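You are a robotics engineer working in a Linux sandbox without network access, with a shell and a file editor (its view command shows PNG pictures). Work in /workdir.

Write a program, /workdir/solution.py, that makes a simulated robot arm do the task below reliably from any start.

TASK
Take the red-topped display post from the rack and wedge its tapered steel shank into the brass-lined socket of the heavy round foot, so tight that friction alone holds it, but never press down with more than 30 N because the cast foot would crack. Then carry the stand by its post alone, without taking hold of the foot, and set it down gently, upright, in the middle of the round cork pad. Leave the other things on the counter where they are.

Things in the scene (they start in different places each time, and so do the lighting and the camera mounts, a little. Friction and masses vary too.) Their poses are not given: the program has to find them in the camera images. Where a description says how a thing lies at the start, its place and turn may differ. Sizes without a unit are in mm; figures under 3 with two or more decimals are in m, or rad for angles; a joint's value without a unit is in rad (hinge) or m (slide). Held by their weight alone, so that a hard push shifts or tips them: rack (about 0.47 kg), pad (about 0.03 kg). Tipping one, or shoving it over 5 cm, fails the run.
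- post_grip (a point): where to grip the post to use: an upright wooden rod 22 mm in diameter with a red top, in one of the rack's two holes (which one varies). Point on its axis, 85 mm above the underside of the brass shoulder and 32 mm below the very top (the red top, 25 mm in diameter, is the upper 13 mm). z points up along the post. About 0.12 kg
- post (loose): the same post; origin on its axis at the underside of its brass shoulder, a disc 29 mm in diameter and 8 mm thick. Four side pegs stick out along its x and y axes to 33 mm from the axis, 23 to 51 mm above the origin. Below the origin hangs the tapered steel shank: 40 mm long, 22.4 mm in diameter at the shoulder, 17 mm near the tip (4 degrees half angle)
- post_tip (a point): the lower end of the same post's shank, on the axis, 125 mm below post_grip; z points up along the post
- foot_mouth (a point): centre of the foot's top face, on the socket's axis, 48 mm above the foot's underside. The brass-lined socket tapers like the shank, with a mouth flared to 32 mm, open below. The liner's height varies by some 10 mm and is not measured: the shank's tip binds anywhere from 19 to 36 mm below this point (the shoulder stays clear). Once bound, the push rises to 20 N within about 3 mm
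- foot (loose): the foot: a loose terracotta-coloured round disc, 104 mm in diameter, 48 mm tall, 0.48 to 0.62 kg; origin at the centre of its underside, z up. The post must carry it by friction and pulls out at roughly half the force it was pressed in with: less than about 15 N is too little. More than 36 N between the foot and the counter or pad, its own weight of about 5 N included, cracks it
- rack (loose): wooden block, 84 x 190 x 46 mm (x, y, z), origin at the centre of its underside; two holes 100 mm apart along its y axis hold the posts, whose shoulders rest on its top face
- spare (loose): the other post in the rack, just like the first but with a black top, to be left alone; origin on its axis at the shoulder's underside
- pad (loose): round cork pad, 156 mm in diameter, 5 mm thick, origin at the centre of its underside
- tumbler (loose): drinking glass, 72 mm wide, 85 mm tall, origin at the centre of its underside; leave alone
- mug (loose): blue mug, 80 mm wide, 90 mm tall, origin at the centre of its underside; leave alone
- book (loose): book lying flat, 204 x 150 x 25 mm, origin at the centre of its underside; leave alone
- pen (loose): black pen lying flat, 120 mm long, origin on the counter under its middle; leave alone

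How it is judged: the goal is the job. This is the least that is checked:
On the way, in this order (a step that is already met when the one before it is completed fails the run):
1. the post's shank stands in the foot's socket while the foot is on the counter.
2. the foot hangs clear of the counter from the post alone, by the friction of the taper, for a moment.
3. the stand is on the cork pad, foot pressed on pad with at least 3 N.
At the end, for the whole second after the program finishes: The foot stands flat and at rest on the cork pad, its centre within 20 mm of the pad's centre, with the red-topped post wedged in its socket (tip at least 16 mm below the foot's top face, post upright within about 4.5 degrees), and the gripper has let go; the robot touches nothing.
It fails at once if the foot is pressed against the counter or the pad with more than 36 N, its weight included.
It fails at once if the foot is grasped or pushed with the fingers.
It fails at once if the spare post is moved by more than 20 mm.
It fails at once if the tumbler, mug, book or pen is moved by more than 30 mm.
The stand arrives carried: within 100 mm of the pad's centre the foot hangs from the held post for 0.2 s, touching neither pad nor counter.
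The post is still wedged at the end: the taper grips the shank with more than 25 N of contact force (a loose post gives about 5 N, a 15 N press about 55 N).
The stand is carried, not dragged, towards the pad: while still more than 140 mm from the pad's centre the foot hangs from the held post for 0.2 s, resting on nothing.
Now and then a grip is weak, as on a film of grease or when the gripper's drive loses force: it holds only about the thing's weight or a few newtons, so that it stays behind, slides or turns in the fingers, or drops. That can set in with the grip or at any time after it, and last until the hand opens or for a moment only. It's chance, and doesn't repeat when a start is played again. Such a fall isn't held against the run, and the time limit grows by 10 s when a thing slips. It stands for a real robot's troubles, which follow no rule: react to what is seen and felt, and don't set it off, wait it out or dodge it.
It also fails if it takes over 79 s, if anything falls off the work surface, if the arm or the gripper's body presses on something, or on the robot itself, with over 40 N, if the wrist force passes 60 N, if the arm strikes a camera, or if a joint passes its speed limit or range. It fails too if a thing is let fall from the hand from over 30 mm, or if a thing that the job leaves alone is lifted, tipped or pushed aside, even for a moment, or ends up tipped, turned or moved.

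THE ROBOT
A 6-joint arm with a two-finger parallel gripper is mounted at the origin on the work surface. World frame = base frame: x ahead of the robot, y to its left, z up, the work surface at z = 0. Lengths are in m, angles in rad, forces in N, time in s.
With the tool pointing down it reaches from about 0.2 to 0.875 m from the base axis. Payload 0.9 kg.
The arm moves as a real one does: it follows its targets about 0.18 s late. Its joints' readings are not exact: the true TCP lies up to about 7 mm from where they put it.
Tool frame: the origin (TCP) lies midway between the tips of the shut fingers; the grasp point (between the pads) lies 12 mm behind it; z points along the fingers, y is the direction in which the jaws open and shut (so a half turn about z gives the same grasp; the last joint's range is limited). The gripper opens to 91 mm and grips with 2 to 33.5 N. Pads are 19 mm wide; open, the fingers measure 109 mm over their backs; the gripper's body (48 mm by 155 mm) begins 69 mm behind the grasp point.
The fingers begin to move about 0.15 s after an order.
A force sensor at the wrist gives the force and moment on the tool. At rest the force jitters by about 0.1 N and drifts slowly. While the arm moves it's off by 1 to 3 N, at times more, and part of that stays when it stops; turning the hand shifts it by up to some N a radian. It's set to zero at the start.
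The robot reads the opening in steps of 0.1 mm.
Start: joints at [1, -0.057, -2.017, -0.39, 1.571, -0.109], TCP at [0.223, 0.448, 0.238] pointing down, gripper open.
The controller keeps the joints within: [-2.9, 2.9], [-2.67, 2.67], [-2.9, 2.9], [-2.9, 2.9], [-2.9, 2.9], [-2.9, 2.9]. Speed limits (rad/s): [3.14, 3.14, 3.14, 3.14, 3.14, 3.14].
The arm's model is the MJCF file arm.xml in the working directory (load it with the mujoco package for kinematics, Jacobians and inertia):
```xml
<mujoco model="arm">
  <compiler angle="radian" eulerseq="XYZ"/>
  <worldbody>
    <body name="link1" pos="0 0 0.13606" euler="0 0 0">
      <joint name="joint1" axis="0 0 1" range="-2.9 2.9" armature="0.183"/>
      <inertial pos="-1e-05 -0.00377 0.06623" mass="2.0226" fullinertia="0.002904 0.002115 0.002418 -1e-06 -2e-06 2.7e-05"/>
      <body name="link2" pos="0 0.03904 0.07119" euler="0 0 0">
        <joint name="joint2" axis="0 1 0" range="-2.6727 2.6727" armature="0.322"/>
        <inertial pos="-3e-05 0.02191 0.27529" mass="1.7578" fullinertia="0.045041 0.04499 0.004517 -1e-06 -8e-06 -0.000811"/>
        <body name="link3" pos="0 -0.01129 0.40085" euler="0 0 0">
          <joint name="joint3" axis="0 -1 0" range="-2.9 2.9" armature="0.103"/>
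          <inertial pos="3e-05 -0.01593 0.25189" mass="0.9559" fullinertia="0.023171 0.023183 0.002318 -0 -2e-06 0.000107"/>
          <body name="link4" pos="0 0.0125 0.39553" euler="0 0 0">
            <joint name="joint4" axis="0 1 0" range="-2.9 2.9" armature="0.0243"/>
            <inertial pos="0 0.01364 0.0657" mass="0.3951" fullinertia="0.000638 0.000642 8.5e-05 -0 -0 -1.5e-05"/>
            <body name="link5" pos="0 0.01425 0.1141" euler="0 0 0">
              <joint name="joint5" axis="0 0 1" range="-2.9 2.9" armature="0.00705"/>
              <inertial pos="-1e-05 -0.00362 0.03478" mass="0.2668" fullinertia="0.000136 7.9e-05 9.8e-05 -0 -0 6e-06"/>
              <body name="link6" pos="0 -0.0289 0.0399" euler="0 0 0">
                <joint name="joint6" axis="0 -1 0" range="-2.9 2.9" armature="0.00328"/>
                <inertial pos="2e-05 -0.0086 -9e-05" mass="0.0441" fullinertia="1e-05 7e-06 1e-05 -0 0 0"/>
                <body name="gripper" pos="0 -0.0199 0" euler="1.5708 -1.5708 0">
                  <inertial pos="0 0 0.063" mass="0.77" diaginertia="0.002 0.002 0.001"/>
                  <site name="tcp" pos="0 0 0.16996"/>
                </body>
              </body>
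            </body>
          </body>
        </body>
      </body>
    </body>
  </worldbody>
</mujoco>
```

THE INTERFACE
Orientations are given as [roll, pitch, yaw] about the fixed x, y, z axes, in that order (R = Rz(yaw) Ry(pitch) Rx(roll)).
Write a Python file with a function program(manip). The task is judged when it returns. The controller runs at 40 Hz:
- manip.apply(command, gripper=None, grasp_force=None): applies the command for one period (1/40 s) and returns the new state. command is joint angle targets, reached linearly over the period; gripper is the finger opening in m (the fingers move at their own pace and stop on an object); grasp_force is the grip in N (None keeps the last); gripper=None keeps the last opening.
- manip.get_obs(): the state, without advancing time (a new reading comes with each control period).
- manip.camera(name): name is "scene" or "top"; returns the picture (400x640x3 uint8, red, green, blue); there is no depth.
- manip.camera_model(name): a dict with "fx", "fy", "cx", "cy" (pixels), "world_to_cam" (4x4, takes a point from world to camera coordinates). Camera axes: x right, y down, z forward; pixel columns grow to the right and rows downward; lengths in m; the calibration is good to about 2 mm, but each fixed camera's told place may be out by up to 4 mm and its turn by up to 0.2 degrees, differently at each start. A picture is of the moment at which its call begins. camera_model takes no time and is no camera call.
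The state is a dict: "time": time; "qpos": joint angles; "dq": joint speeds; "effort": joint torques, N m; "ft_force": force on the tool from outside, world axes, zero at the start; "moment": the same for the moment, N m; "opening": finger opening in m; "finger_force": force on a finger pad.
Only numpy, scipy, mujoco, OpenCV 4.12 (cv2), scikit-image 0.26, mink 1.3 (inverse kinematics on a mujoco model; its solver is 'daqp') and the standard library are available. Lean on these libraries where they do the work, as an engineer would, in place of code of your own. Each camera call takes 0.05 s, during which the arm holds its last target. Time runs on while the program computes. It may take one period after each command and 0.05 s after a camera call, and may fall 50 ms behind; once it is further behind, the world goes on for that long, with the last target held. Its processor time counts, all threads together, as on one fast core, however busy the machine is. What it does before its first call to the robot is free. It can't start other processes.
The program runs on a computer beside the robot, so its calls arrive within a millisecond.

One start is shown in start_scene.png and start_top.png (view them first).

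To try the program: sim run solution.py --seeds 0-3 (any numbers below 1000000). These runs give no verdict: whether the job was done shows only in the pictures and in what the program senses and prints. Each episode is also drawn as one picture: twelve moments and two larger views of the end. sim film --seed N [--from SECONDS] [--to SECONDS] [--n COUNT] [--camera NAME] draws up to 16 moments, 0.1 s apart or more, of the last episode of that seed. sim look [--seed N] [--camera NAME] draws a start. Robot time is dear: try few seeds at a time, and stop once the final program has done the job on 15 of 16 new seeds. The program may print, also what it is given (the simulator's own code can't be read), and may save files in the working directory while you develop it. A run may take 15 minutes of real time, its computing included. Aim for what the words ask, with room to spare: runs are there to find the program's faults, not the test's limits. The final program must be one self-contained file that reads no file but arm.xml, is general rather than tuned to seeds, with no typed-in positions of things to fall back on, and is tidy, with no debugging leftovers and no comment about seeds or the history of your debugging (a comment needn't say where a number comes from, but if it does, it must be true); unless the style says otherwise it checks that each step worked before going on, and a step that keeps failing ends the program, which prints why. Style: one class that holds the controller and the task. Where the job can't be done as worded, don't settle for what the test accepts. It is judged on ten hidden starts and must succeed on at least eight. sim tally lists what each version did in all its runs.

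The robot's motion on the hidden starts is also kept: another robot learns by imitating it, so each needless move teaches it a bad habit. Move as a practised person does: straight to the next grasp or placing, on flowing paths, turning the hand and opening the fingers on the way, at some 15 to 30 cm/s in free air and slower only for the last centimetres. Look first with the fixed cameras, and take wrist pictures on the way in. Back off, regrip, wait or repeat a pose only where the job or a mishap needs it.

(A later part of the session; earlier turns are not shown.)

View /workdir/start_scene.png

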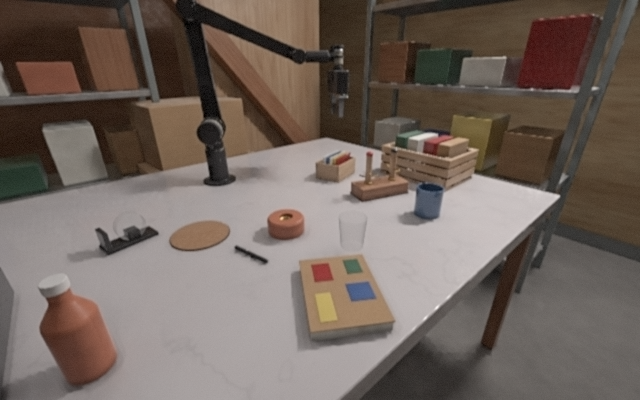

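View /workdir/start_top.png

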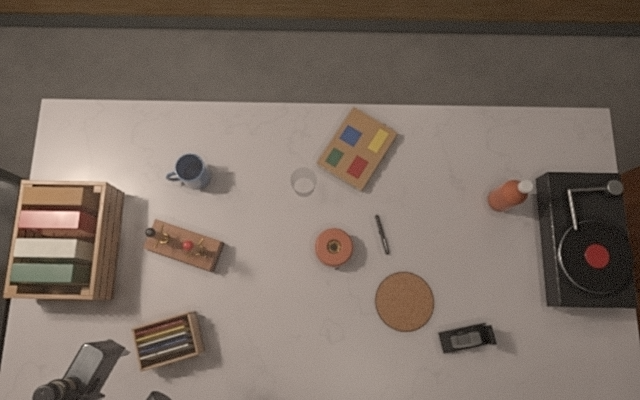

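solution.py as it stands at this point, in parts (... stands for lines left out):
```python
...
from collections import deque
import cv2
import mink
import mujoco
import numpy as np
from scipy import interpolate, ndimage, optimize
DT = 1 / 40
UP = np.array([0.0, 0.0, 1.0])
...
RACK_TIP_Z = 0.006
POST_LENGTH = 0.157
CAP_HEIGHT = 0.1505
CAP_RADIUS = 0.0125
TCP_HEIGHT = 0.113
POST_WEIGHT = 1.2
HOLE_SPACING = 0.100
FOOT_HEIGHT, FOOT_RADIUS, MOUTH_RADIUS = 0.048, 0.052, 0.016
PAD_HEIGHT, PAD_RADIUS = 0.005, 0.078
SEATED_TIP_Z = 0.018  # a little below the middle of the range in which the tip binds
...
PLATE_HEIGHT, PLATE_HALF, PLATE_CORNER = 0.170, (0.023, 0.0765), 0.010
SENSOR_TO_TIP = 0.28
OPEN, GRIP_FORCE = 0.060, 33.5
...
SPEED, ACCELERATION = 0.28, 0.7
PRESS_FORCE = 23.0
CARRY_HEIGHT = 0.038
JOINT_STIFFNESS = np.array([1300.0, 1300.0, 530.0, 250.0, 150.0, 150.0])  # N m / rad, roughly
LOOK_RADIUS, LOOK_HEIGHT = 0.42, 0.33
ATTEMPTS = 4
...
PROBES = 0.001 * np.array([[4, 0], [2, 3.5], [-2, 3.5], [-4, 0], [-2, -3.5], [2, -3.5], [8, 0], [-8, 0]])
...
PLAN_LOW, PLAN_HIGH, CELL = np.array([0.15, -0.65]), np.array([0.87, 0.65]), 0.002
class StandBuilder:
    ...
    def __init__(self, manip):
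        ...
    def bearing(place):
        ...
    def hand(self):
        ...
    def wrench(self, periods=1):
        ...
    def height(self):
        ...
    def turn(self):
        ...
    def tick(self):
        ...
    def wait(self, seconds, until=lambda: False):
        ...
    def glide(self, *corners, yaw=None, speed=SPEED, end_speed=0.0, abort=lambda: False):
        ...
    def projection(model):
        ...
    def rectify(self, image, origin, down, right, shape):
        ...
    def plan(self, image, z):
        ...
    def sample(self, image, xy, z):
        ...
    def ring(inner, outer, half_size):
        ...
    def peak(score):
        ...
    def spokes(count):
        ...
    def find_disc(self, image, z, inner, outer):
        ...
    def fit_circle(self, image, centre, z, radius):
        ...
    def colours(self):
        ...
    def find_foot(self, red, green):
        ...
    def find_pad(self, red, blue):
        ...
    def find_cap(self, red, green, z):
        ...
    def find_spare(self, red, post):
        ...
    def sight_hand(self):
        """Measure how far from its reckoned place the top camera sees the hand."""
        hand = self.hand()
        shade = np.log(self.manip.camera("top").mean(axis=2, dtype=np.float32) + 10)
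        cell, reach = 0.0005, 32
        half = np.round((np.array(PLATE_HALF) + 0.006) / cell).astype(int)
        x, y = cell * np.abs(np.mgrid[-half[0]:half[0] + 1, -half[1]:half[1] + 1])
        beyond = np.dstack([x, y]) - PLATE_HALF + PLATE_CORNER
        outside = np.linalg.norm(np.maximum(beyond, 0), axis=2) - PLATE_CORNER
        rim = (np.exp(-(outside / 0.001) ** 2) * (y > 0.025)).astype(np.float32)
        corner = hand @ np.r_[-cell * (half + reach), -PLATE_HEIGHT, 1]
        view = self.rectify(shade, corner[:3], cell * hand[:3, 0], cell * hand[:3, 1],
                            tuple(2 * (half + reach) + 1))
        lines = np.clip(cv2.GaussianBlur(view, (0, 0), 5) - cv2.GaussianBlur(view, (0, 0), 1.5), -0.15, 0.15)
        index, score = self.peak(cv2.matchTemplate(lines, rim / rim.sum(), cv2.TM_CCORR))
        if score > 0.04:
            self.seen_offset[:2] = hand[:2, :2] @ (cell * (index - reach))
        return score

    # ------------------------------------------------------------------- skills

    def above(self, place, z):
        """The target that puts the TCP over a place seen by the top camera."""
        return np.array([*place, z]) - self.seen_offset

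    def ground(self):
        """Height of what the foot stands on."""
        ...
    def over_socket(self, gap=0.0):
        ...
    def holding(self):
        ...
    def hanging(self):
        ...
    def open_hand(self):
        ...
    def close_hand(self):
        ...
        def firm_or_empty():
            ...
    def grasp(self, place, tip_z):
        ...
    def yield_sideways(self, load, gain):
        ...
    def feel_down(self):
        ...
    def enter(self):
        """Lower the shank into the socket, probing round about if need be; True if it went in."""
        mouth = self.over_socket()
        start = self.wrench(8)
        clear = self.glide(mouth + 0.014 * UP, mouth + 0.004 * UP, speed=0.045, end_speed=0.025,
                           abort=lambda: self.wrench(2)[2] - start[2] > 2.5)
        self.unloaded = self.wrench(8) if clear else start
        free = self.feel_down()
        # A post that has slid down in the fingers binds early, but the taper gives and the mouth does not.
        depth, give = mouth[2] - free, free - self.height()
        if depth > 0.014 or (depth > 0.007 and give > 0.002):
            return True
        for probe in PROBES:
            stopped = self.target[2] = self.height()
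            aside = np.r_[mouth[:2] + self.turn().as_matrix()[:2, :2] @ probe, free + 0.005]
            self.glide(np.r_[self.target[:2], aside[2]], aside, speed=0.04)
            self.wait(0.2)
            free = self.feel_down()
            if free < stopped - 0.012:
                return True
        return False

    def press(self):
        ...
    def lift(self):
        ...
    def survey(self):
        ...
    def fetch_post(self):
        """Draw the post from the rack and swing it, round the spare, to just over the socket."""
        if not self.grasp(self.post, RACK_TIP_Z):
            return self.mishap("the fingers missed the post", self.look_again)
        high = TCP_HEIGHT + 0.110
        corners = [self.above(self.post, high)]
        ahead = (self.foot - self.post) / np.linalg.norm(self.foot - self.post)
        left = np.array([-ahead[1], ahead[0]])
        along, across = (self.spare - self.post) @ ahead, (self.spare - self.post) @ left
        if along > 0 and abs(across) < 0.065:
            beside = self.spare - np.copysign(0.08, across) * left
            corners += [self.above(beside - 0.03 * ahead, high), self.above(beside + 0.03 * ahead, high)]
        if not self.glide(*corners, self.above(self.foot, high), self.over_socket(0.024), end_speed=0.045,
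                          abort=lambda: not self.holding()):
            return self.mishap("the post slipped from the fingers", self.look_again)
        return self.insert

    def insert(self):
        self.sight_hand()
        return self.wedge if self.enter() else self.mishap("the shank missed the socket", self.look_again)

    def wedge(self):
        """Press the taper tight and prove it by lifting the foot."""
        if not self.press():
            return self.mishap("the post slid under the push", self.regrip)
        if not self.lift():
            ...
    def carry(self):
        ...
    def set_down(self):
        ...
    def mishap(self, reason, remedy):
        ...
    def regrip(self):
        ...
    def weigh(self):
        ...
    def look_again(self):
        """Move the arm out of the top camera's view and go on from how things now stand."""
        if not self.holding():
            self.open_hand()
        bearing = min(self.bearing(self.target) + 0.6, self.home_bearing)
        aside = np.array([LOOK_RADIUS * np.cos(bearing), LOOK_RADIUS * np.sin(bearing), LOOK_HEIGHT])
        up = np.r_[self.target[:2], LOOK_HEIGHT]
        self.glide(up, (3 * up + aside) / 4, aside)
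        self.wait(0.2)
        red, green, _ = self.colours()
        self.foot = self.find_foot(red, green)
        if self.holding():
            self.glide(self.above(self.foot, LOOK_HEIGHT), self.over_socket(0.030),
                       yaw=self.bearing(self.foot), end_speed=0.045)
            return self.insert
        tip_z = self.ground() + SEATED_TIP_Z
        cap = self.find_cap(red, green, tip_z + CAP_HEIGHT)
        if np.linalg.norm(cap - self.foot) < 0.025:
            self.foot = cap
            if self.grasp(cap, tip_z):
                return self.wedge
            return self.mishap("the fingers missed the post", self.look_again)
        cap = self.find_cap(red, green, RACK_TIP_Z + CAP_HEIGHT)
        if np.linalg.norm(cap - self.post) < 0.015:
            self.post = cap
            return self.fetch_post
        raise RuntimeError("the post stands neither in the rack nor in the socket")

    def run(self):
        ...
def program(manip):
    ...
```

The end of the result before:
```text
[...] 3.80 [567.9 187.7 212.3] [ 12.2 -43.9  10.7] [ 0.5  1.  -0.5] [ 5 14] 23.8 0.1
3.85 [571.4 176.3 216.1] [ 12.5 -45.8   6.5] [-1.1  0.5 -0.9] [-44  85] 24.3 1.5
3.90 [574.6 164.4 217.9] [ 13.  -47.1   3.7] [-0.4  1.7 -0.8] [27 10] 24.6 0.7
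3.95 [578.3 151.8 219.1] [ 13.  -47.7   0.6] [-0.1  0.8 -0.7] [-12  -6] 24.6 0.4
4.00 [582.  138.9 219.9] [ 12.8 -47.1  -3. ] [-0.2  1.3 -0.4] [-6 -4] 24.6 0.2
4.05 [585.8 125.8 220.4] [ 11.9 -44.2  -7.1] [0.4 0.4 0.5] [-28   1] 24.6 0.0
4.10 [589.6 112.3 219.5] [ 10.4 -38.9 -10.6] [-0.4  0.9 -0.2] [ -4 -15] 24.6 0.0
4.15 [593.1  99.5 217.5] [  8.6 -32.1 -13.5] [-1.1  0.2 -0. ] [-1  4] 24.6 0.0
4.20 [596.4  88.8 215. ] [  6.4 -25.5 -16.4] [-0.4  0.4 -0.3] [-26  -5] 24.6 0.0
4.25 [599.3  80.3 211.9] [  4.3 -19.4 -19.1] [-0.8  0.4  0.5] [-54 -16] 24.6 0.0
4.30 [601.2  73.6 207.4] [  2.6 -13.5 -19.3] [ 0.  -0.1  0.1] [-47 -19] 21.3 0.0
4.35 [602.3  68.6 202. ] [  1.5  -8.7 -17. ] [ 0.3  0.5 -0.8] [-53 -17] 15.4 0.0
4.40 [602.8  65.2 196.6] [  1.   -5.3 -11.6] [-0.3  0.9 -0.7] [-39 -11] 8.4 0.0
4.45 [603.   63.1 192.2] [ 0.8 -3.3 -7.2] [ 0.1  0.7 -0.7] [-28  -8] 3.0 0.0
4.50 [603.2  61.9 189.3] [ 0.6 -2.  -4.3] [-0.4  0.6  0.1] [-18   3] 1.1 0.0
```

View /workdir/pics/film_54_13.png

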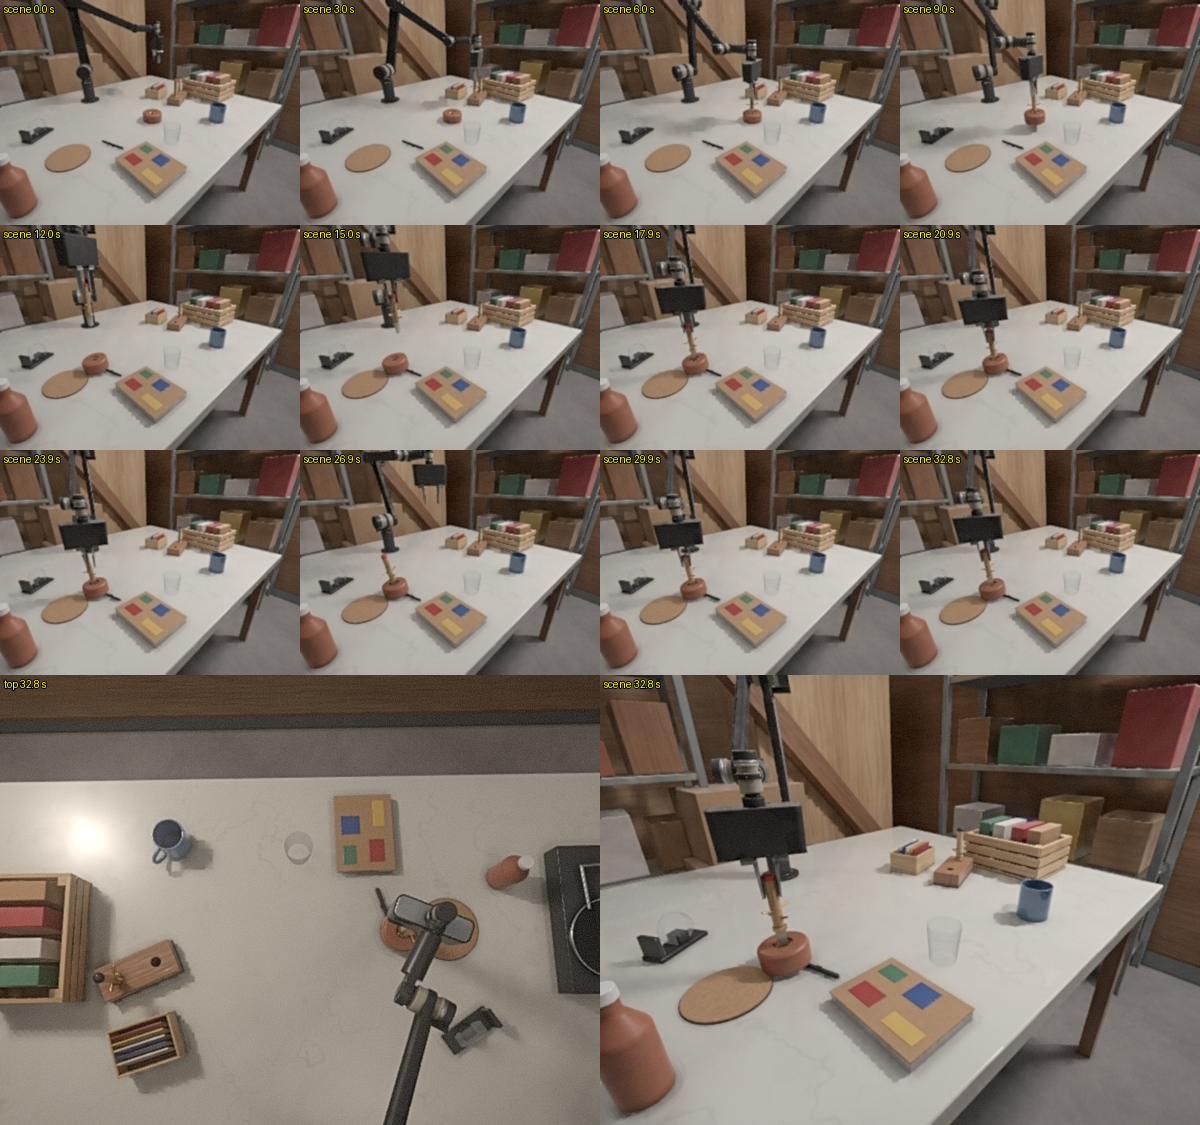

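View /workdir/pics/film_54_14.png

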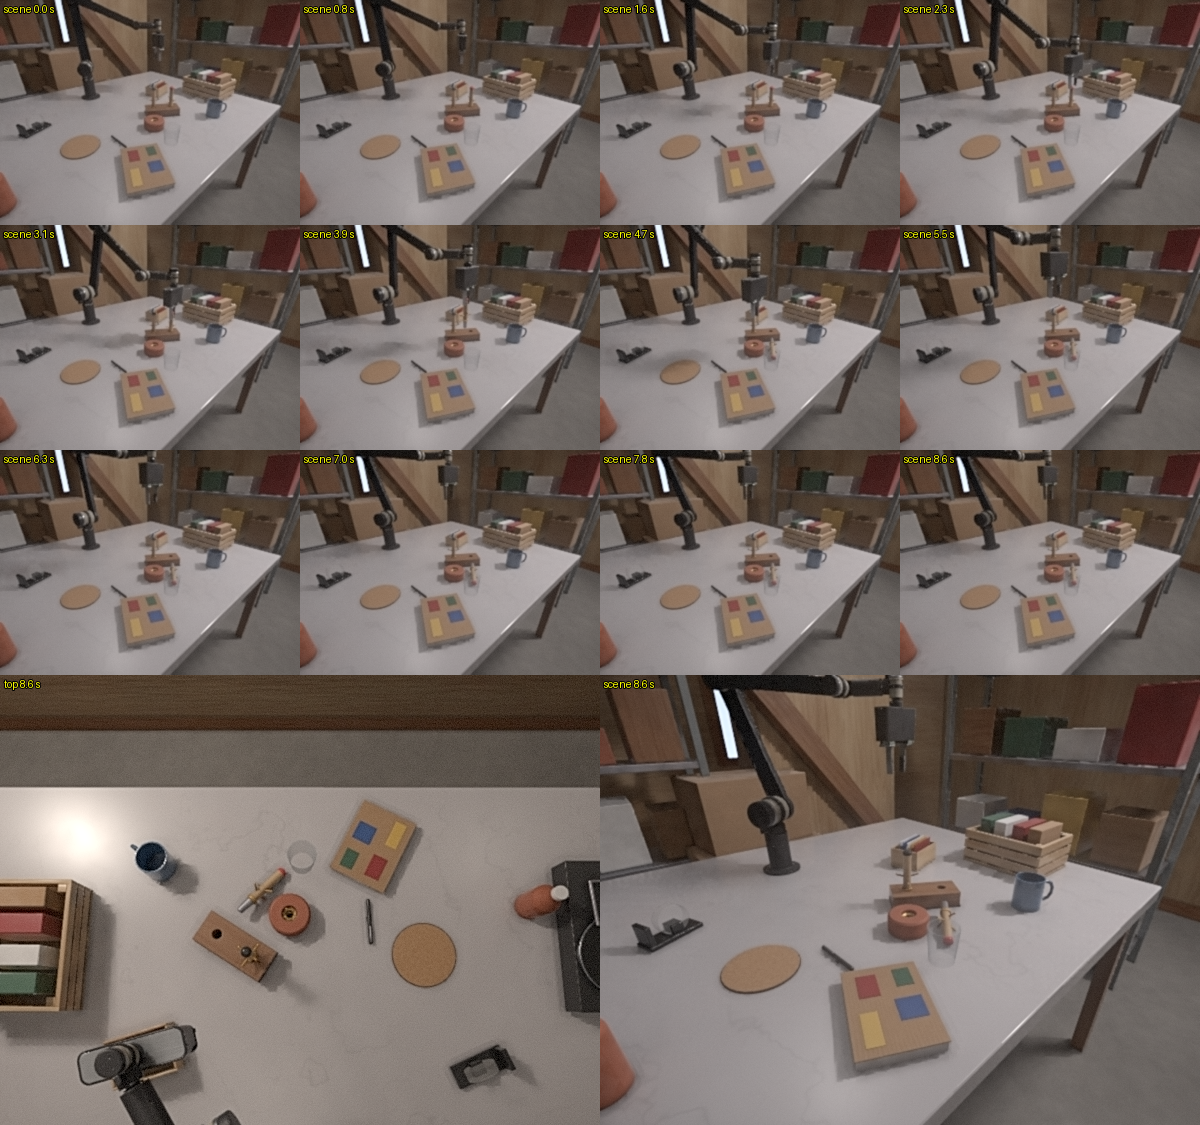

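```bash
cd /workdir; python3 - <<'E'
s=open("solution.py").read()
def rep(a,b):
    global s
    assert s.count(a)==1,a
    s=s.replace(a,b)
rep('''        return score

    # ------------------------------------------------------------------- skills''','''
    # ------------------------------------------------------------------- skills''') if "        return score\n\n    # ----" in s else print("noscore")
rep('"""Lower the shank into the socket, probing round about if need be; True if it went in."""','"""Lower the shank into the socket; False if its tip comes to rest on the mouth."""')
rep('''        if depth > 0.014 or (depth > 0.007 and give > 0.002):
            return True
        for probe in PROBES:
''','''        return depth > 0.014 or (depth > 0.007 and give > 0.002)

    def probe(self):
        """Try the tip at places round about; True once it drops in."""
        free = self.height()
        for offset in PROBES:
''')
rep("aside = np.r_[mouth[:2] + self.turn().as_matrix()[:2, :2] @ probe, free + 0.005]","aside = self.above(self.foot + self.turn().as_matrix()[:2, :2] @ offset, free + 0.005)")
rep('''    def insert(self):
        self.sight_hand()
        return self.wedge if self.enter() else self.mishap("the shank missed the socket", self.look_again)
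''','''    def insert(self, slipped=False):
        """Put the shank in. A post that may be askew in the fingers would jam, so it is gripped anew."""
        self.sight_hand()
        if self.enter():
            return self.regrip if slipped else self.wedge
        if self.probe():
            return self.regrip
        return self.mishap("the shank missed the socket", self.look_again)
''')
rep("end_speed=0.045)\n            return self.insert\n","end_speed=0.045)\n            return self.insert(slipped=True)\n")
rep("corners = [self.above(self.post, high)]","corners = [self.target + 0.005 * UP, self.above(self.post, high)]")
open("solution.py","w").write(s)
E
cat solution.py; awk 'length>112' solution.py
```

```text
"""Wedge the red-topped post into the foot and carry the stand to the cork pad.

The top camera finds the post, the foot and the pad. It also sights the hand on the way in to
the post and to the socket, which cancels the errors of both the camera and the arm. Entering,
pressing, lifting and setting down go by the wrist's force sensor.
"""
from collections import deque

import cv2
import mink
import mujoco
import numpy as np
from scipy import interpolate, ndimage, optimize

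DT = 1 / 40
UP = np.array([0.0, 0.0, 1.0])

# Things (m, N). Heights on the post are counted from its tip.
RACK_TIP_Z = 0.006
POST_LENGTH = 0.157
CAP_HEIGHT = 0.1505
CAP_RADIUS = 0.0125
TCP_HEIGHT = 0.113
POST_WEIGHT = 1.2
HOLE_SPACING = 0.100
FOOT_HEIGHT, FOOT_RADIUS, MOUTH_RADIUS = 0.048, 0.052, 0.016
PAD_HEIGHT, PAD_RADIUS = 0.005, 0.078
SEATED_TIP_Z = 0.018  # a little below the middle of the range in which the tip binds

# Hand (m, N): the dark rim of its top plate serves as a marker for the top camera.
PLATE_HEIGHT, PLATE_HALF, PLATE_CORNER = 0.170, (0.023, 0.0765), 0.010
SENSOR_TO_TIP = 0.28
OPEN, GRIP_FORCE = 0.060, 33.5

# Motion (m, s, N).
SPEED, ACCELERATION = 0.28, 0.7
PRESS_FORCE = 23.0
CARRY_HEIGHT = 0.038
JOINT_STIFFNESS = np.array([1300.0, 1300.0, 530.0, 250.0, 150.0, 150.0])  # N m / rad, roughly
LOOK_RADIUS, LOOK_HEIGHT = 0.42, 0.33
ATTEMPTS = 4
# Where to try if the tip rests on the mouth: along the pads and across them (m).
PROBES = 0.001 * np.array([[4, 0], [2, 3.5], [-2, 3.5], [-4, 0], [-2, -3.5], [2, -3.5], [8, 0], [-8, 0]])

# Part of the counter that is searched, and the cell size of its plan view (m).
PLAN_LOW, PLAN_HIGH, CELL = np.array([0.15, -0.65]), np.array([0.87, 0.65]), 0.002


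class StandBuilder:
    """The arm's controller, the picture processing and the steps of the job."""

    def __init__(self, manip):
        self.manip = manip
        model = mujoco.MjModel.from_xml_path("arm.xml")
        self.commanded = mink.Configuration(model)
        self.measured = mink.Configuration(model)
        self.ik_task = mink.FrameTask("tcp", "site", position_cost=1.0, orientation_cost=1.0)
        self.lens = self.projection(manip.camera_model("top"))
        self.obs = manip.get_obs()
        self.commanded.update(self.obs["qpos"])
        hand = self.hand()
        self.target = hand[:3, 3].copy()
        self.yaw = np.arctan2(hand[1, 0], hand[0, 0])
        self.home_bearing = self.bearing(self.target)
        self.pace = 0.0  # speed of the target where one move runs on into the next
        self.trim = np.zeros(6)  # joint offsets that make the yielding arm push straight down
        self.opening = None
        self.wrenches = deque([np.r_[self.obs["ft_force"], self.obs["moment"]]], maxlen=8)
        self.seen_offset = np.zeros(3)  # where the top camera sees the hand, less where the joints put it
        self.post = self.spare = self.foot = self.pad = None  # places, as the top camera sees them
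        self.unloaded = self.wrench()  # wrist reading with the post alone in the hand
        self.landing = None  # height of the TCP at which the held stand would touch the pad
        self.mishaps = 0

    # ------------------------------------------------------------------ control

    @staticmethod
    def bearing(place):
        return np.arctan2(place[1], place[0])

    def hand(self):
        """Pose of the TCP by the joints' readings."""
        self.measured.update(self.obs["qpos"])
        return self.measured.get_transform_frame_to_world("tcp", "site").as_matrix()

    def wrench(self, periods=1):
        """Force and moment at the wrist, averaged over the last periods."""
        return np.mean(list(self.wrenches)[-periods:], axis=0)

    def height(self):
        return self.hand()[2, 3]

    def turn(self):
        return mink.SO3.from_rpy_radians(np.pi, 0.0, self.yaw)

    def tick(self):
        """Send the present target, hand pointing down, for one period."""
        self.ik_task.set_target(mink.SE3.from_rotation_and_translation(self.turn(), self.target))
        for _ in range(2):
            step = mink.solve_ik(self.commanded, [self.ik_task], 1.0, "daqp", 1e-8)
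            self.commanded.integrate_inplace(step, 1.0)
        self.obs = self.manip.apply(self.commanded.q + self.trim, self.opening, GRIP_FORCE)
        self.wrenches.append(np.r_[self.obs["ft_force"], self.obs["moment"]])

    def wait(self, seconds, until=lambda: False):
        """Hold the target; True as soon as the condition is met."""
        self.pace = 0.0
        for _ in range(round(seconds / DT)):
            self.tick()
            if until():
                return True
        return False

    def glide(self, *corners, yaw=None, speed=SPEED, end_speed=0.0, abort=lambda: False):
        """Follow a smooth curve that cuts the corners and ends at the last; False if aborted."""
        points = np.array([self.target, *corners])
        degree = min(2, len(points) - 1)
        knots = np.r_[[0] * degree, np.linspace(0, 1, len(points) - degree + 1), [1] * degree]
        path = interpolate.BSpline(knots, points, degree)(np.linspace(0, 1, 200))
        steps = np.maximum(np.linalg.norm(np.diff(path, axis=0), axis=1), 1e-9)
        arc = np.r_[0, np.cumsum(steps)]
        bend = np.linalg.norm(np.gradient(np.gradient(path, arc, axis=0), arc, axis=0), axis=1)
        limit = np.minimum(speed ** 2, ACCELERATION / np.maximum(bend, 1e-6))
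        limit[0], limit[-1] = self.pace ** 2, end_speed ** 2
        pace = np.sqrt(np.min(limit + 2 * ACCELERATION * np.abs(arc[:, None] - arc), axis=1))
        times = np.r_[0, np.cumsum(2 * steps / (pace[1:] + pace[:-1]))]
        count = int(np.ceil(times[-1] / DT))
        along = interpolate.CubicHermiteSpline(times, arc, pace)(np.linspace(0, times[-1], count + 1)[1:])
        start_yaw = self.yaw
        for distance in along:
            self.target = np.array([np.interp(distance, arc, axis) for axis in path.T])
            if yaw is not None:
                self.yaw = start_yaw + (yaw - start_yaw) * distance / arc[-1]
            self.tick()
            if abort():
                self.pace = 0.0
                return False
        self.pace = end_speed
        return True

    # ------------------------------------------------------------------- vision

    @staticmethod
    def projection(model):
        """The 3x4 matrix that takes world points to pixels."""
        lens = np.array([[model["fx"], 0, model["cx"]], [0, model["fy"], model["cy"]], [0, 0, 1]])
        return lens @ np.asarray(model["world_to_cam"])[:3]

    def rectify(self, image, origin, down, right, shape):
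        """The picture redrawn on a plane: cell (i, j) shows origin + i * down + j * right."""
        plane = np.vstack([np.column_stack([right, down, origin]), [0, 0, 1]])
        return cv2.warpPerspective(image, self.lens @ plane, shape[::-1],
                                   flags=cv2.INTER_LINEAR | cv2.WARP_INVERSE_MAP,
                                   borderMode=cv2.BORDER_REPLICATE)

    def plan(self, image, z):
        """The top picture redrawn on the level plane at height z."""
        shape = tuple(np.round((PLAN_HIGH - PLAN_LOW) / CELL).astype(int))
        return self.rectify(image, [*PLAN_LOW, z], [CELL, 0, 0], [0, CELL, 0], shape)

    def sample(self, image, xy, z):
        """Values of the top picture at places xy on the level plane at height z."""
        pixel = xy @ self.lens[:, :2].T + z * self.lens[:, 2] + self.lens[:, 3]
        rows, columns = pixel[..., 1] / pixel[..., 2], pixel[..., 0] / pixel[..., 2]
        return ndimage.map_coordinates(image, [rows, columns], order=1, mode="nearest")

    @staticmethod
    def ring(inner, outer, half_size):
        cells = round(half_size / CELL)
        radius = CELL * np.hypot(*np.mgrid[-cells:cells + 1, -cells:cells + 1])
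        return ((radius >= inner) & (radius <= outer)).astype(np.float32)

    @staticmethod
    def peak(score):
        index = np.unravel_index(np.argmax(score), score.shape)
        return np.array(index), score[index]

    @staticmethod
    def spokes(count):
        angles = np.linspace(0, 2 * np.pi, count, endpoint=False)
        return np.column_stack([np.cos(angles), np.sin(angles)])

    def find_disc(self, image, z, inner, outer):
        """Best place for a bright disc or ring, and its correlation."""
        template = self.ring(inner, outer, outer + 0.015)
        index, score = self.peak(cv2.matchTemplate(self.plan(image, z), template, cv2.TM_CCOEFF_NORMED))
        return PLAN_LOW + CELL * (index + len(template) // 2), score

    def fit_circle(self, image, centre, z, radius):
        """Refine the centre of a circle that is brighter inside than outside."""
        spokes = self.spokes(72)
        radii = radius + np.arange(-0.006, 0.006, 0.00025)
        for _ in range(2):
            profiles = self.sample(image, centre + spokes[:, None] * radii[:, None], z)
            slopes = ndimage.gaussian_filter1d(profiles, 6, axis=1, order=1, mode="nearest")
            edge = 1e3 * (radii[slopes.argmin(axis=1)] - radius)
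            fit = optimize.least_squares(lambda x: edge - x[2] - spokes @ x[:2], np.zeros(3),
                                         loss="cauchy", f_scale=0.7)
            centre = centre + 1e-3 * fit.x[:2]
        return centre

    def colours(self):
        """Red, green and blue of a new top picture, with the counter as white."""
        image = self.manip.camera("top").astype(np.float32)
        white = np.median(self.plan(image, 0.0)[::4, ::4].reshape(-1, 3), axis=0)
        return cv2.split(cv2.GaussianBlur(image / white, (0, 0), 0.7) + 0.03)

    def find_foot(self, red, green):
        redness = np.log(red / green)
        centre, score = self.find_disc(redness, FOOT_HEIGHT, MOUTH_RADIUS, FOOT_RADIUS)
        if score < 0.6:
            raise RuntimeError("the foot is not to be seen")
        # Seen at a slant, the outline takes in part of the foot's side and so lies below its top.
        outline = self.fit_circle(red - green, centre, FOOT_HEIGHT - 0.012, FOOT_RADIUS)
        mouth = self.fit_circle(-redness, outline, FOOT_HEIGHT - 0.002, MOUTH_RADIUS)
        return (outline + mouth) / 2

    def find_pad(self, red, blue):
        centre, score = self.find_disc(np.log(red / blue), PAD_HEIGHT, 0.0, PAD_RADIUS)
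        if score < 0.7:
            raise RuntimeError("the pad is not to be seen")
        return self.fit_circle(red - blue, centre, PAD_HEIGHT, PAD_RADIUS)

    def find_cap(self, red, green, z):
        """The red top: a small spot that is redder than everything around it."""
        view = cv2.GaussianBlur(self.plan(red - green, z), (0, 0), 1.5)
        around = cv2.dilate(view, self.ring(0.017, 0.020, 0.020).astype(np.uint8))
        index, score = self.peak(view - around)
        if score < 0.08:
            raise RuntimeError("the red top is not to be seen")
        return self.fit_circle(red - green, PLAN_LOW + CELL * index, z, CAP_RADIUS)

    def find_spare(self, red, post):
        """The black top: the darkest spot one hole spacing from the red one."""
        places = post + HOLE_SPACING * self.spokes(360)
        shades = self.sample(cv2.GaussianBlur(red, (0, 0), 2), places, RACK_TIP_Z + CAP_HEIGHT)
        return places[shades.argmin()]

    def sight_hand(self):
        """Measure how far from its reckoned place the top camera sees the hand."""
        hand = self.hand()
        shade = np.log(self.manip.camera("top").mean(axis=2, dtype=np.float32) + 10)
        cell, reach = 0.0005, 32
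        half = np.round((np.array(PLATE_HALF) + 0.006) / cell).astype(int)
        x, y = cell * np.abs(np.mgrid[-half[0]:half[0] + 1, -half[1]:half[1] + 1])
        beyond = np.dstack([x, y]) - PLATE_HALF + PLATE_CORNER
        outside = np.linalg.norm(np.maximum(beyond, 0), axis=2) - PLATE_CORNER
        rim = (np.exp(-(outside / 0.001) ** 2) * (y > 0.025)).astype(np.float32)
        corner = hand @ np.r_[-cell * (half + reach), -PLATE_HEIGHT, 1]
        view = self.rectify(shade, corner[:3], cell * hand[:3, 0], cell * hand[:3, 1],
                            tuple(2 * (half + reach) + 1))
        lines = np.clip(cv2.GaussianBlur(view, (0, 0), 5) - cv2.GaussianBlur(view, (0, 0), 1.5), -0.15, 0.15)
        index, score = self.peak(cv2.matchTemplate(lines, rim / rim.sum(), cv2.TM_CCORR))
        if score > 0.04:
            self.seen_offset[:2] = hand[:2, :2] @ (cell * (index - reach))

    # ------------------------------------------------------------------- skills

    def above(self, place, z):
        """The target that puts the TCP over a place seen by the top camera."""
        return np.array([*place, z]) - self.seen_offset

    def ground(self):
        """Height of what the foot stands on."""
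        return PAD_HEIGHT if np.linalg.norm(self.foot - self.pad) < PAD_RADIUS else 0.0

    def over_socket(self, gap=0.0):
        """The target that puts the held post's tip the gap above the socket's mouth."""
        return self.above(self.foot, self.ground() + FOOT_HEIGHT + TCP_HEIGHT + gap)

    def holding(self):
        return 0.018 < self.obs["opening"] < 0.029

    def hanging(self):
        """Whether the foot's weight hangs from the hand."""
        return self.holding() and self.unloaded[2] - self.wrench(4)[2] > 2.2

    def open_hand(self):
        self.opening = OPEN
        if not self.wait(1.5, until=lambda: self.obs["opening"] > 0.036):
            raise RuntimeError("the hand does not open")

    def close_hand(self):
        """Grip the post, once more if the grip feels weak; False if there is no post."""
        def firm_or_empty():
            return self.obs["finger_force"] > 0.8 * GRIP_FORCE or self.obs["opening"] < 0.015

        self.unloaded = self.wrench(4) - np.r_[POST_WEIGHT * UP, 0, 0, 0]
        self.opening = 0.0
        if not self.wait(1.0, until=firm_or_empty):
            self.open_hand()
            self.opening = 0.0
            self.wait(1.0, until=firm_or_empty)
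        return self.holding()

    def grasp(self, place, tip_z):
        """Come down over the upright post, sighting the hand on the way, and take hold of it."""
        self.opening = OPEN
        hover = self.above(place, tip_z + POST_LENGTH + 0.024)
        yaw = self.bearing(place + self.foot)  # jaws across the forearm, which then hides little of the hand
        self.glide(hover + 0.04 * UP, hover, yaw=yaw, end_speed=0.05)
        self.sight_hand()
        grip = self.above(place, tip_z + TCP_HEIGHT)
        self.glide(grip + 0.045 * UP, grip, speed=0.15)
        return self.close_hand()

    def yield_sideways(self, load, gain):
        """Let the shank find the socket's axis; the moment shows a side force best."""
        sideways = np.array([-load[4], load[3]]) / SENSOR_TO_TIP
        self.target[:2] += DT * np.clip(gain * sideways, -0.010, 0.010)

    def feel_down(self):
        """Lower the post until it is borne; returns the last height at which it hung free."""
        free = self.height()
        lowest = self.over_socket(-0.045)[2]
        while self.target[2] > lowest - 0.010:
            load = self.wrench(2) - self.unloaded
            if load[2] < 0.9:
                free = self.height()
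            if load[2] > 3.0 or self.height() < max(free - 0.005, lowest):
                break
            self.yield_sideways(load, 0.003)
            self.target[2] -= DT * 0.025
            self.tick()
        self.pace = 0.0
        return free

    def enter(self):
        """Lower the shank into the socket; False if its tip comes to rest on the mouth."""
        mouth = self.over_socket()
        start = self.wrench(8)
        clear = self.glide(mouth + 0.014 * UP, mouth + 0.004 * UP, speed=0.045, end_speed=0.025,
                           abort=lambda: self.wrench(2)[2] - start[2] > 2.5)
        self.unloaded = self.wrench(8) if clear else start
        free = self.feel_down()
        # A post that has slid down in the fingers binds early, but the taper gives and the mouth does not.
        depth, give = mouth[2] - free, free - self.height()
        return depth > 0.014 or (depth > 0.007 and give > 0.002)

    def probe(self):
        """Try the tip at places round about; True once it drops in."""
        free = self.height()
        for offset in PROBES:
            stopped = self.target[2] = self.height()
            aside = self.above(self.foot + self.turn().as_matrix()[:2, :2] @ offset, free + 0.005)
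            self.glide(np.r_[self.target[:2], aside[2]], aside, speed=0.04)
            self.wait(0.2)
            free = self.feel_down()
            if free < stopped - 0.012:
                return True
        return False

    def press(self):
        """Raise the push to the wedging force and ease off; False if the post gives way."""
        start = self.height()
        for _ in range(round(4.0 / DT)):
            hand = self.hand()
            load = self.wrench(2) - self.unloaded
            pressed = load[2] > PRESS_FORCE - 1.0
            if pressed or hand[2, 3] < start - 0.010:
                break
            # Force control along z; place and tilt are held against the arm's give.
            jacobian = np.kron(np.eye(2), hand[:3, :3]) @ self.measured.get_frame_jacobian("tcp", "site")
            drift = np.r_[self.target[:2] - hand[:2, 3], 0.0, np.cross(hand[:3, 2], -UP)]
            push = DT * np.clip(2.2 * (PRESS_FORCE + 2.0 - load[2]), -30.0, 22.0)
            self.trim += DT * 2.5 * np.linalg.solve(jacobian, drift) - push * jacobian[2] / JOINT_STIFFNESS
            self.target[2] -= 0.00012 * push
            self.yield_sideways(load, 0.001)
            self.tick()
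        self.target[2] = self.height()
        trim = self.trim
        for share in np.linspace(1, 0, 9)[1:]:
            self.trim = share * trim
            self.tick()
        return pressed

    def lift(self):
        """Raise the post a few millimetres; True if the foot comes with it."""
        start = self.target[2]
        self.landing = start - self.ground() + PAD_HEIGHT
        self.pace = 0.05
        while self.height() < start + 0.007 and self.target[2] < start + 0.030:
            self.target[2] += DT * self.pace
            self.tick()
        return self.hanging() or self.wait(0.3, until=self.hanging)

    # -------------------------------------- steps of the job: each returns the next

    def survey(self):
        red, green, blue = self.colours()
        self.foot = self.find_foot(red, green)
        self.pad = self.find_pad(red, blue)
        self.post = self.find_cap(red, green, RACK_TIP_Z + CAP_HEIGHT)
        self.spare = self.find_spare(red, self.post)
        return self.fetch_post

    def fetch_post(self):
        """Draw the post from the rack and swing it, round the spare, to just over the socket."""
        if not self.grasp(self.post, RACK_TIP_Z):
            return self.mishap("the fingers missed the post", self.look_again)
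        high = TCP_HEIGHT + 0.110
        corners = [self.target + 0.005 * UP, self.above(self.post, high)]
        ahead = (self.foot - self.post) / np.linalg.norm(self.foot - self.post)
        left = np.array([-ahead[1], ahead[0]])
        along, across = (self.spare - self.post) @ ahead, (self.spare - self.post) @ left
        if along > 0 and abs(across) < 0.065:
            beside = self.spare - np.copysign(0.08, across) * left
            corners += [self.above(beside - 0.03 * ahead, high), self.above(beside + 0.03 * ahead, high)]
        if not self.glide(*corners, self.above(self.foot, high), self.over_socket(0.024), end_speed=0.045,
                          abort=lambda: not self.holding()):
            return self.mishap("the post slipped from the fingers", self.look_again)
        return self.insert

    def insert(self, slipped=False):
        """Put the shank in. A post that may be askew in the fingers would jam, so it is gripped anew."""
        self.sight_hand()
        if self.enter():
            return self.regrip if slipped else self.wedge
        if self.probe():
            return self.regrip
        return self.mishap("the shank missed the socket", self.look_again)

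    def wedge(self):
        """Press the taper tight and prove it by lifting the foot."""
        if not self.press():
            return self.mishap("the post slid under the push", self.regrip)
        if not self.lift():
            return self.mishap("the foot did not lift", self.regrip)
        return self.carry

    def carry(self):
        """Carry the stand, low over the counter, to just over the middle of the pad."""
        high = self.landing - PAD_HEIGHT + CARRY_HEIGHT
        start, end = np.r_[self.target[:2], high], self.above(self.pad, high)
        distance = np.linalg.norm(end - start)
        if distance > 0.005:
            bend = (end - start) * min(0.045 / distance, 0.4)
            if not self.glide(start, start + bend, end - bend, end, self.above(self.pad, self.landing + 0.020),
                              speed=0.22, end_speed=0.035, abort=lambda: not self.hanging()):
                return self.mishap("the foot's weight went from the hand", self.weigh)
        return self.set_down

    def set_down(self):
        """Lower the stand until the pad bears it, let go and draw the hand clear."""
        while self.hanging():
            if self.height() < TCP_HEIGHT - 0.005:
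                raise RuntimeError("the stand finds nothing to rest on")
            self.target[2] -= DT * np.clip(3.0 * (self.target[2] - self.landing), 0.012, 0.035)
            self.tick()
        if self.height() > self.landing + 0.005 or not self.holding():
            return self.mishap("the stand slipped over the pad", self.weigh)
        self.open_hand()
        self.glide(self.target + 0.08 * UP)
        self.wait(0.3)
        return None

    # ------------------------------------------------------------------ mishaps

    def mishap(self, reason, remedy):
        self.mishaps += 1
        if self.mishaps > ATTEMPTS:
            raise RuntimeError(f"{reason}, after {ATTEMPTS} remedies")
        print(f"{self.obs['time']:.1f} s: {reason}")
        return remedy

    def regrip(self):
        """Take a fresh hold of the post while it stands in the socket."""
        self.open_hand()
        self.glide(np.r_[self.target[:2], self.ground() + SEATED_TIP_Z + TCP_HEIGHT], speed=0.06)
        return self.wedge if self.close_hand() else self.mishap("the fingers missed the post", self.look_again)

    def weigh(self):
        """Stop and feel whether the stand still hangs from the hand, if need be a little higher."""
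        self.wait(0.4, until=lambda: not self.holding())
        if self.holding() and not self.hanging():
            self.glide(self.target + 0.030 * UP, speed=0.05)
            self.wait(0.3)
        if not self.hanging():
            return self.look_again
        self.landing += 0.012  # the post may have slid until its top caught on the pads
        return self.carry

    def look_again(self):
        """Move the arm out of the top camera's view and go on from how things now stand."""
        if not self.holding():
            self.open_hand()
        bearing = min(self.bearing(self.target) + 0.6, self.home_bearing)
        aside = np.array([LOOK_RADIUS * np.cos(bearing), LOOK_RADIUS * np.sin(bearing), LOOK_HEIGHT])
        up = np.r_[self.target[:2], LOOK_HEIGHT]
        self.glide(up, (3 * up + aside) / 4, aside)
        self.wait(0.2)
        red, green, _ = self.colours()
        self.foot = self.find_foot(red, green)
        if self.holding():
            self.glide(self.above(self.foot, LOOK_HEIGHT), self.over_socket(0.030),
                       yaw=self.bearing(self.foot), end_speed=0.045)
            return self.insert(slipped=True)
        tip_z = self.ground() + SEATED_TIP_Z
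        cap = self.find_cap(red, green, tip_z + CAP_HEIGHT)
        if np.linalg.norm(cap - self.foot) < 0.025:
            self.foot = cap
            if self.grasp(cap, tip_z):
                return self.wedge
            return self.mishap("the fingers missed the post", self.look_again)
        cap = self.find_cap(red, green, RACK_TIP_Z + CAP_HEIGHT)
        if np.linalg.norm(cap - self.post) < 0.015:
            self.post = cap
            return self.fetch_post
        raise RuntimeError("the post stands neither in the rack nor in the socket")

    def run(self):
        step = self.survey
        while step is not None:
            step = step()


def program(manip):
    try:
        StandBuilder(manip).run()
    except RuntimeError as reason:
        print(f"Stopped: {reason}")
```

```bash
cd /workdir; python3 - <<'E'
s=open("solution.py").read()
s=s.replace('''"""Measure how far from its reckoned place the top camera sees the hand."""''','''"""Measure how far from its reckoned place the camera sees the hand; a faint match is ignored."""''')
open("solution.py","w").write(s)
E
cat solution.py > chk.py; cat >> chk.py <<'E'
def program(manip):
    b=StandBuilder(manip); r,g,bl=b.colours(); b.colours=lambda:(r,g,bl); b.survey()
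    view=cv2.GaussianBlur(b.plan(r-g,.1565),(0,0),1.5); s=view-cv2.dilate(view,b.ring(.017,.02,.02).astype(np.uint8)); i,s1=b.peak(s); s[i[0]-10:i[0]+10,i[1]-10:i[1]+10]=0; j,s2=b.peak(s)
    sh=b.sample(r,np.array([b.spare]),.1565)[0]; mid=(b.post+b.spare)/2; wood=b.sample(np.log(r/bl),np.array([mid]),.046)[0]
    print("foot",b.foot.round(2),"%.2f"%b.find_disc(np.log(r/g),.048,.016,.052)[1],"pad",b.pad.round(2),"%.2f"%b.find_disc(np.log(r/bl),.005,0,.078)[1],"post",b.post.round(2),"%.2f 2nd %.2f"%(s1,s2),(PLAN_LOW+CELL*j).round(2),"spare %.2f wood %.2f"%(sh,wood),"d %.2f"%np.linalg.norm(b.foot-b.pad))
E
sim run chk.py --seeds 100-129 | grep -E "foot|Error|Stop"
```

```text
    foot [ 0.49 -0.09] 0.92 pad [ 0.57 -0.28] 0.96 post [0.53 0.33] 0.26 2nd 0.09 [ 0.49 -0.65] spare 0.56 wood 0.36 d 0.21
    foot [0.43 0.1 ] 0.90 pad [ 0.58 -0.36] 0.97 post [0.61 0.25] 0.27 2nd 0.05 [ 0.5  -0.65] spare 0.42 wood 0.44 d 0.49
    foot [ 0.56 -0.05] 0.93 pad [ 0.56 -0.26] 0.96 post [0.6  0.29] 0.23 2nd 0.04 [ 0.5  -0.65] spare 0.32 wood 0.01 d 0.22
    foot [0.45 0.04] 0.92 pad [ 0.51 -0.27] 0.96 post [0.62 0.28] 0.30 2nd 0.03 [0.22 0.42] spare 0.44 wood 0.44 d 0.32
    foot [ 0.51 -0.06] 0.92 pad [ 0.54 -0.38] 0.97 post [0.48 0.35] 0.24 2nd 0.03 [ 0.49 -0.65] spare 0.36 wood 0.63 d 0.32
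    foot [0.46 0.09] 0.92 pad [ 0.39 -0.23] 0.97 post [0.57 0.33] 0.32 2nd 0.02 [0.57 0.64] spare 0.62 wood 0.52 d 0.33
    foot [ 0.48 -0.05] 0.92 pad [ 0.49 -0.29] 0.96 post [0.58 0.29] 0.25 2nd 0.07 [ 0.49 -0.65] spare 0.27 wood 0.00 d 0.24
    foot [0.54 0.02] 0.92 pad [ 0.4  -0.22] 0.97 post [0.51 0.32] 0.24 2nd 0.09 [ 0.49 -0.65] spare 0.42 wood 0.47 d 0.27
    foot [0.58 0.03] 0.90 pad [ 0.59 -0.22] 0.96 post [0.44 0.32] 0.32 2nd 0.08 [ 0.49 -0.65] spare 0.58 wood 0.48 d 0.25
    foot [ 0.53 -0.07] 0.91 pad [ 0.62 -0.28] 0.96 post [0.47 0.11] 0.31 2nd 0.12 [ 0.49 -0.65] spare 0.44 wood 0.47 d 0.23
    foot [ 0.55 -0.09] 0.89 pad [ 0.64 -0.26] 0.96 post [0.48 0.19] 0.32 2nd 0.06 [ 0.49 -0.65] spare 0.54 wood 0.37 d 0.20
    foot [ 0.56 -0.12] 0.90 pad [ 0.55 -0.4 ] 0.96 post [0.61 0.35] 0.28 2nd 0.07 [ 0.49 -0.65] spare 0.14 wood 0.32 d 0.28
    foot [0.47 0.04] 0.92 pad [ 0.6  -0.31] 0.97 post [0.48 0.19] 0.30 2nd 0.03 [0.31 0.39] spare 0.41 wood 0.61 d 0.37
    foot [0.47 0.02] 0.93 pad [ 0.49 -0.25] 0.97 post [0.59 0.31] 0.29 2nd 0.04 [ 0.5  -0.65] spare 0.50 wood 0.40 d 0.27
    foot [ 0.59 -0.01] 0.91 pad [ 0.63 -0.22] 0.96 post [0.59 0.21] 0.25 2nd 0.09 [ 0.49 -0.65] spare 0.44 wood 0.36 d 0.21
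    foot [0.49 0.08] 0.92 pad [ 0.41 -0.34] 0.97 post [0.45 0.36] 0.23 2nd 0.08 [ 0.49 -0.65] spare 0.47 wood 0.55 d 0.43
    foot [0.53 0.09] 0.93 pad [ 0.39 -0.32] 0.97 post [0.53 0.35] 0.22 2nd 0.02 [0.56 0.64] spare 0.49 wood 0.33 d 0.44
    foot [ 0.49 -0.07] 0.88 pad [ 0.41 -0.32] 0.97 post [0.48 0.36] 0.26 2nd 0.03 [0.23 0.42] spare 0.46 wood 0.50 d 0.26
    foot [ 0.52 -0.01] 0.92 pad [ 0.52 -0.27] 0.97 post [0.51 0.24] 0.31 2nd 0.06 [ 0.49 -0.65] spare 0.41 wood 0.60 d 0.26
    foot [ 0.53 -0.07] 0.90 pad [ 0.39 -0.18] 0.97 post [0.46 0.21] 0.32 2nd 0.03 [ 0.49 -0.65] spare 0.57 wood 0.55 d 0.18
    foot [ 0.41 -0.17] 0.90 pad [ 0.43 -0.38] 0.96 post [0.49 0.37] 0.28 2nd 0.09 [ 0.49 -0.65] spare 0.48 wood 0.53 d 0.21
    foot [ 0.41 -0.13] 0.92 pad [ 0.41 -0.38] 0.97 post [0.58 0.13] 0.25 2nd 0.04 [ 0.49 -0.65] spare 0.47 wood 0.41 d 0.26
    foot [0.42 0.12] 0.94 pad [ 0.5  -0.38] 0.96 post [0.47 0.39] 0.33 2nd 0.06 [ 0.49 -0.65] spare 0.56 wood 0.32 d 0.51
    foot [ 0.43 -0.09] 0.93 pad [ 0.56 -0.3 ] 0.96 post [0.48 0.38] 0.34 2nd 0.04 [ 0.5  -0.65] spare 0.43 wood 0.43 d 0.25
    foot [ 0.43 -0.06] 0.89 pad [ 0.46 -0.37] 0.97 post [0.49 0.31] 0.28 2nd 0.05 [ 0.5  -0.65] spare 0.38 wood 0.42 d 0.31
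    foot [ 0.58 -0.12] 0.93 pad [ 0.51 -0.37] 0.96 post [0.45 0.31] 0.21 2nd 0.08 [ 0.49 -0.65] spare 0.50 wood 0.30 d 0.26
    foot [ 0.47 -0.01] 0.91 pad [ 0.57 -0.38] 0.97 post [0.54 0.29] 0.32 2nd 0.06 [ 0.5  -0.65] spare 0.48 wood 0.46 d 0.38
    foot [0.58 0.07] 0.92 pad [ 0.41 -0.22] 0.97 post [0.46 0.18] 0.27 2nd 0.05 [ 0.49 -0.65] spare 0.46 wood 0.40 d 0.34
    foot [ 0.58 -0.01] 0.90 pad [ 0.54 -0.31] 0.97 post [0.57 0.3 ] 0.32 2nd 0.06 [ 0.5  -0.65] spare 0.48 wood 0.55 d 0.30
    foot [ 0.48 -0.03] 0.90 pad [ 0.47 -0.22] 0.96 post [0.51 0.34] 0.28 2nd 0.05 [ 0.49 -0.65] spare 0.43 wood 0.57 d 0.19
```

```bash
cd /workdir; python3 - <<'E'
s=open("solution.py").read()
def rep(a,b):
    global s
    assert s.count(a)==1,a
    s=s.replace(a,b)
i=s.index("    def find_spare"); j=s.index("    def sight_hand")
s=s[:i]+'''    def find_spare(self, red, blue, post):
        """The other hole: one spacing from the post, in the direction in which the rack's wood lies."""
        ahead = self.spokes(180)
        left = ahead[:, ::-1] * [-1, 1]
        along, across = np.mgrid[-0.042:0.143:0.004, -0.040:0.041:0.004].reshape(2, -1, 1, 1)
        wood = self.sample(np.log(red / blue).clip(0, 0.25), post + along * ahead + across * left, RACK_HEIGHT)
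        return post + HOLE_SPACING * ahead[wood.mean(axis=0).argmax()]

'''+s[j:]
rep("self.find_spare(red, self.post)","self.find_spare(red, blue, self.post)")
rep("RACK_TIP_Z = 0.006\n","RACK_HEIGHT, RACK_TIP_Z = 0.046, 0.006\n")
rep("cv2.dilate(view, self.ring(0.017, 0.020, 0.020).astype(np.uint8))","cv2.dilate(view, self.ring(0.017, 0.020, 0.020).astype(np.uint8), borderValue=1.0)")
open("solution.py","w").write(s)
E
cat > t6.py <<'E'
import pickle,glob,numpy as np,cv2,time
from solution import *
class M:
    def __init__(s,im,m): s.im=im;s.m=m
    def camera(s,n): return s.im
    def camera_model(s,n): return s.m
    def get_obs(s): return dict(qpos=np.array([1,-.057,-2.017,-.39,1.571,-.109]),ft_force=np.zeros(3),moment=np.zeros(3))
out=[]
for f in sorted(glob.glob("data/[gr]*")):
    d=pickle.load(open(f,"rb")); m=M(d["top"][0],d["top_m"]) if "top" in d else M(d["pics"][0]["im"],d["M"]["top"])
    b=StandBuilder(m); t=time.process_time(); b.survey(); t=time.process_time()-t; r=b.colours()[0]; p=b.post+.1*b.spokes(360); dark=p[b.sample(cv2.GaussianBlur(r,(0,0),2),p,.1565).argmin()]
    out.append(round(np.linalg.norm(dark-b.spare)*1e3))
print(out,t)
E
python3 t6.py; tail -5 chk.py > tl; cat solution.py tl > chk.py; sed -i 's/astype(np.uint8)); i,s1/astype(np.uint8),borderValue=1.); i,s1/' chk.py; tail -6 chk.py | head -2; for k in 102 106 111; do sim run chk.py --seeds $k-$k | grep -E "foot|Error|Stop"; done
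```

```text
[3, 2, 118, 2, 0, 2, 2, 2, 0, 2, 3, 2, 0, 3, 2, 5, 118, 2, 2, 2, 3, 2, 2, 2] 0.0467282339999997
        print(f"Stopped: {reason}")
def program(manip):
    foot [ 0.56 -0.05] 0.93 pad [ 0.56 -0.26] 0.96 post [0.6  0.29] 0.23 2nd 0.04 [0.61 0.16] spare 0.52 wood 0.52 d 0.22
    foot [ 0.48 -0.05] 0.92 pad [ 0.49 -0.29] 0.96 post [0.58 0.29] 0.25 2nd 0.02 [0.22 0.41] spare 0.57 wood 0.42 d 0.24
    foot [ 0.56 -0.12] 0.90 pad [ 0.55 -0.4 ] 0.96 post [0.61 0.35] 0.28 2nd 0.02 [0.22 0.42] spare 0.36 wood 0.61 d 0.28
```

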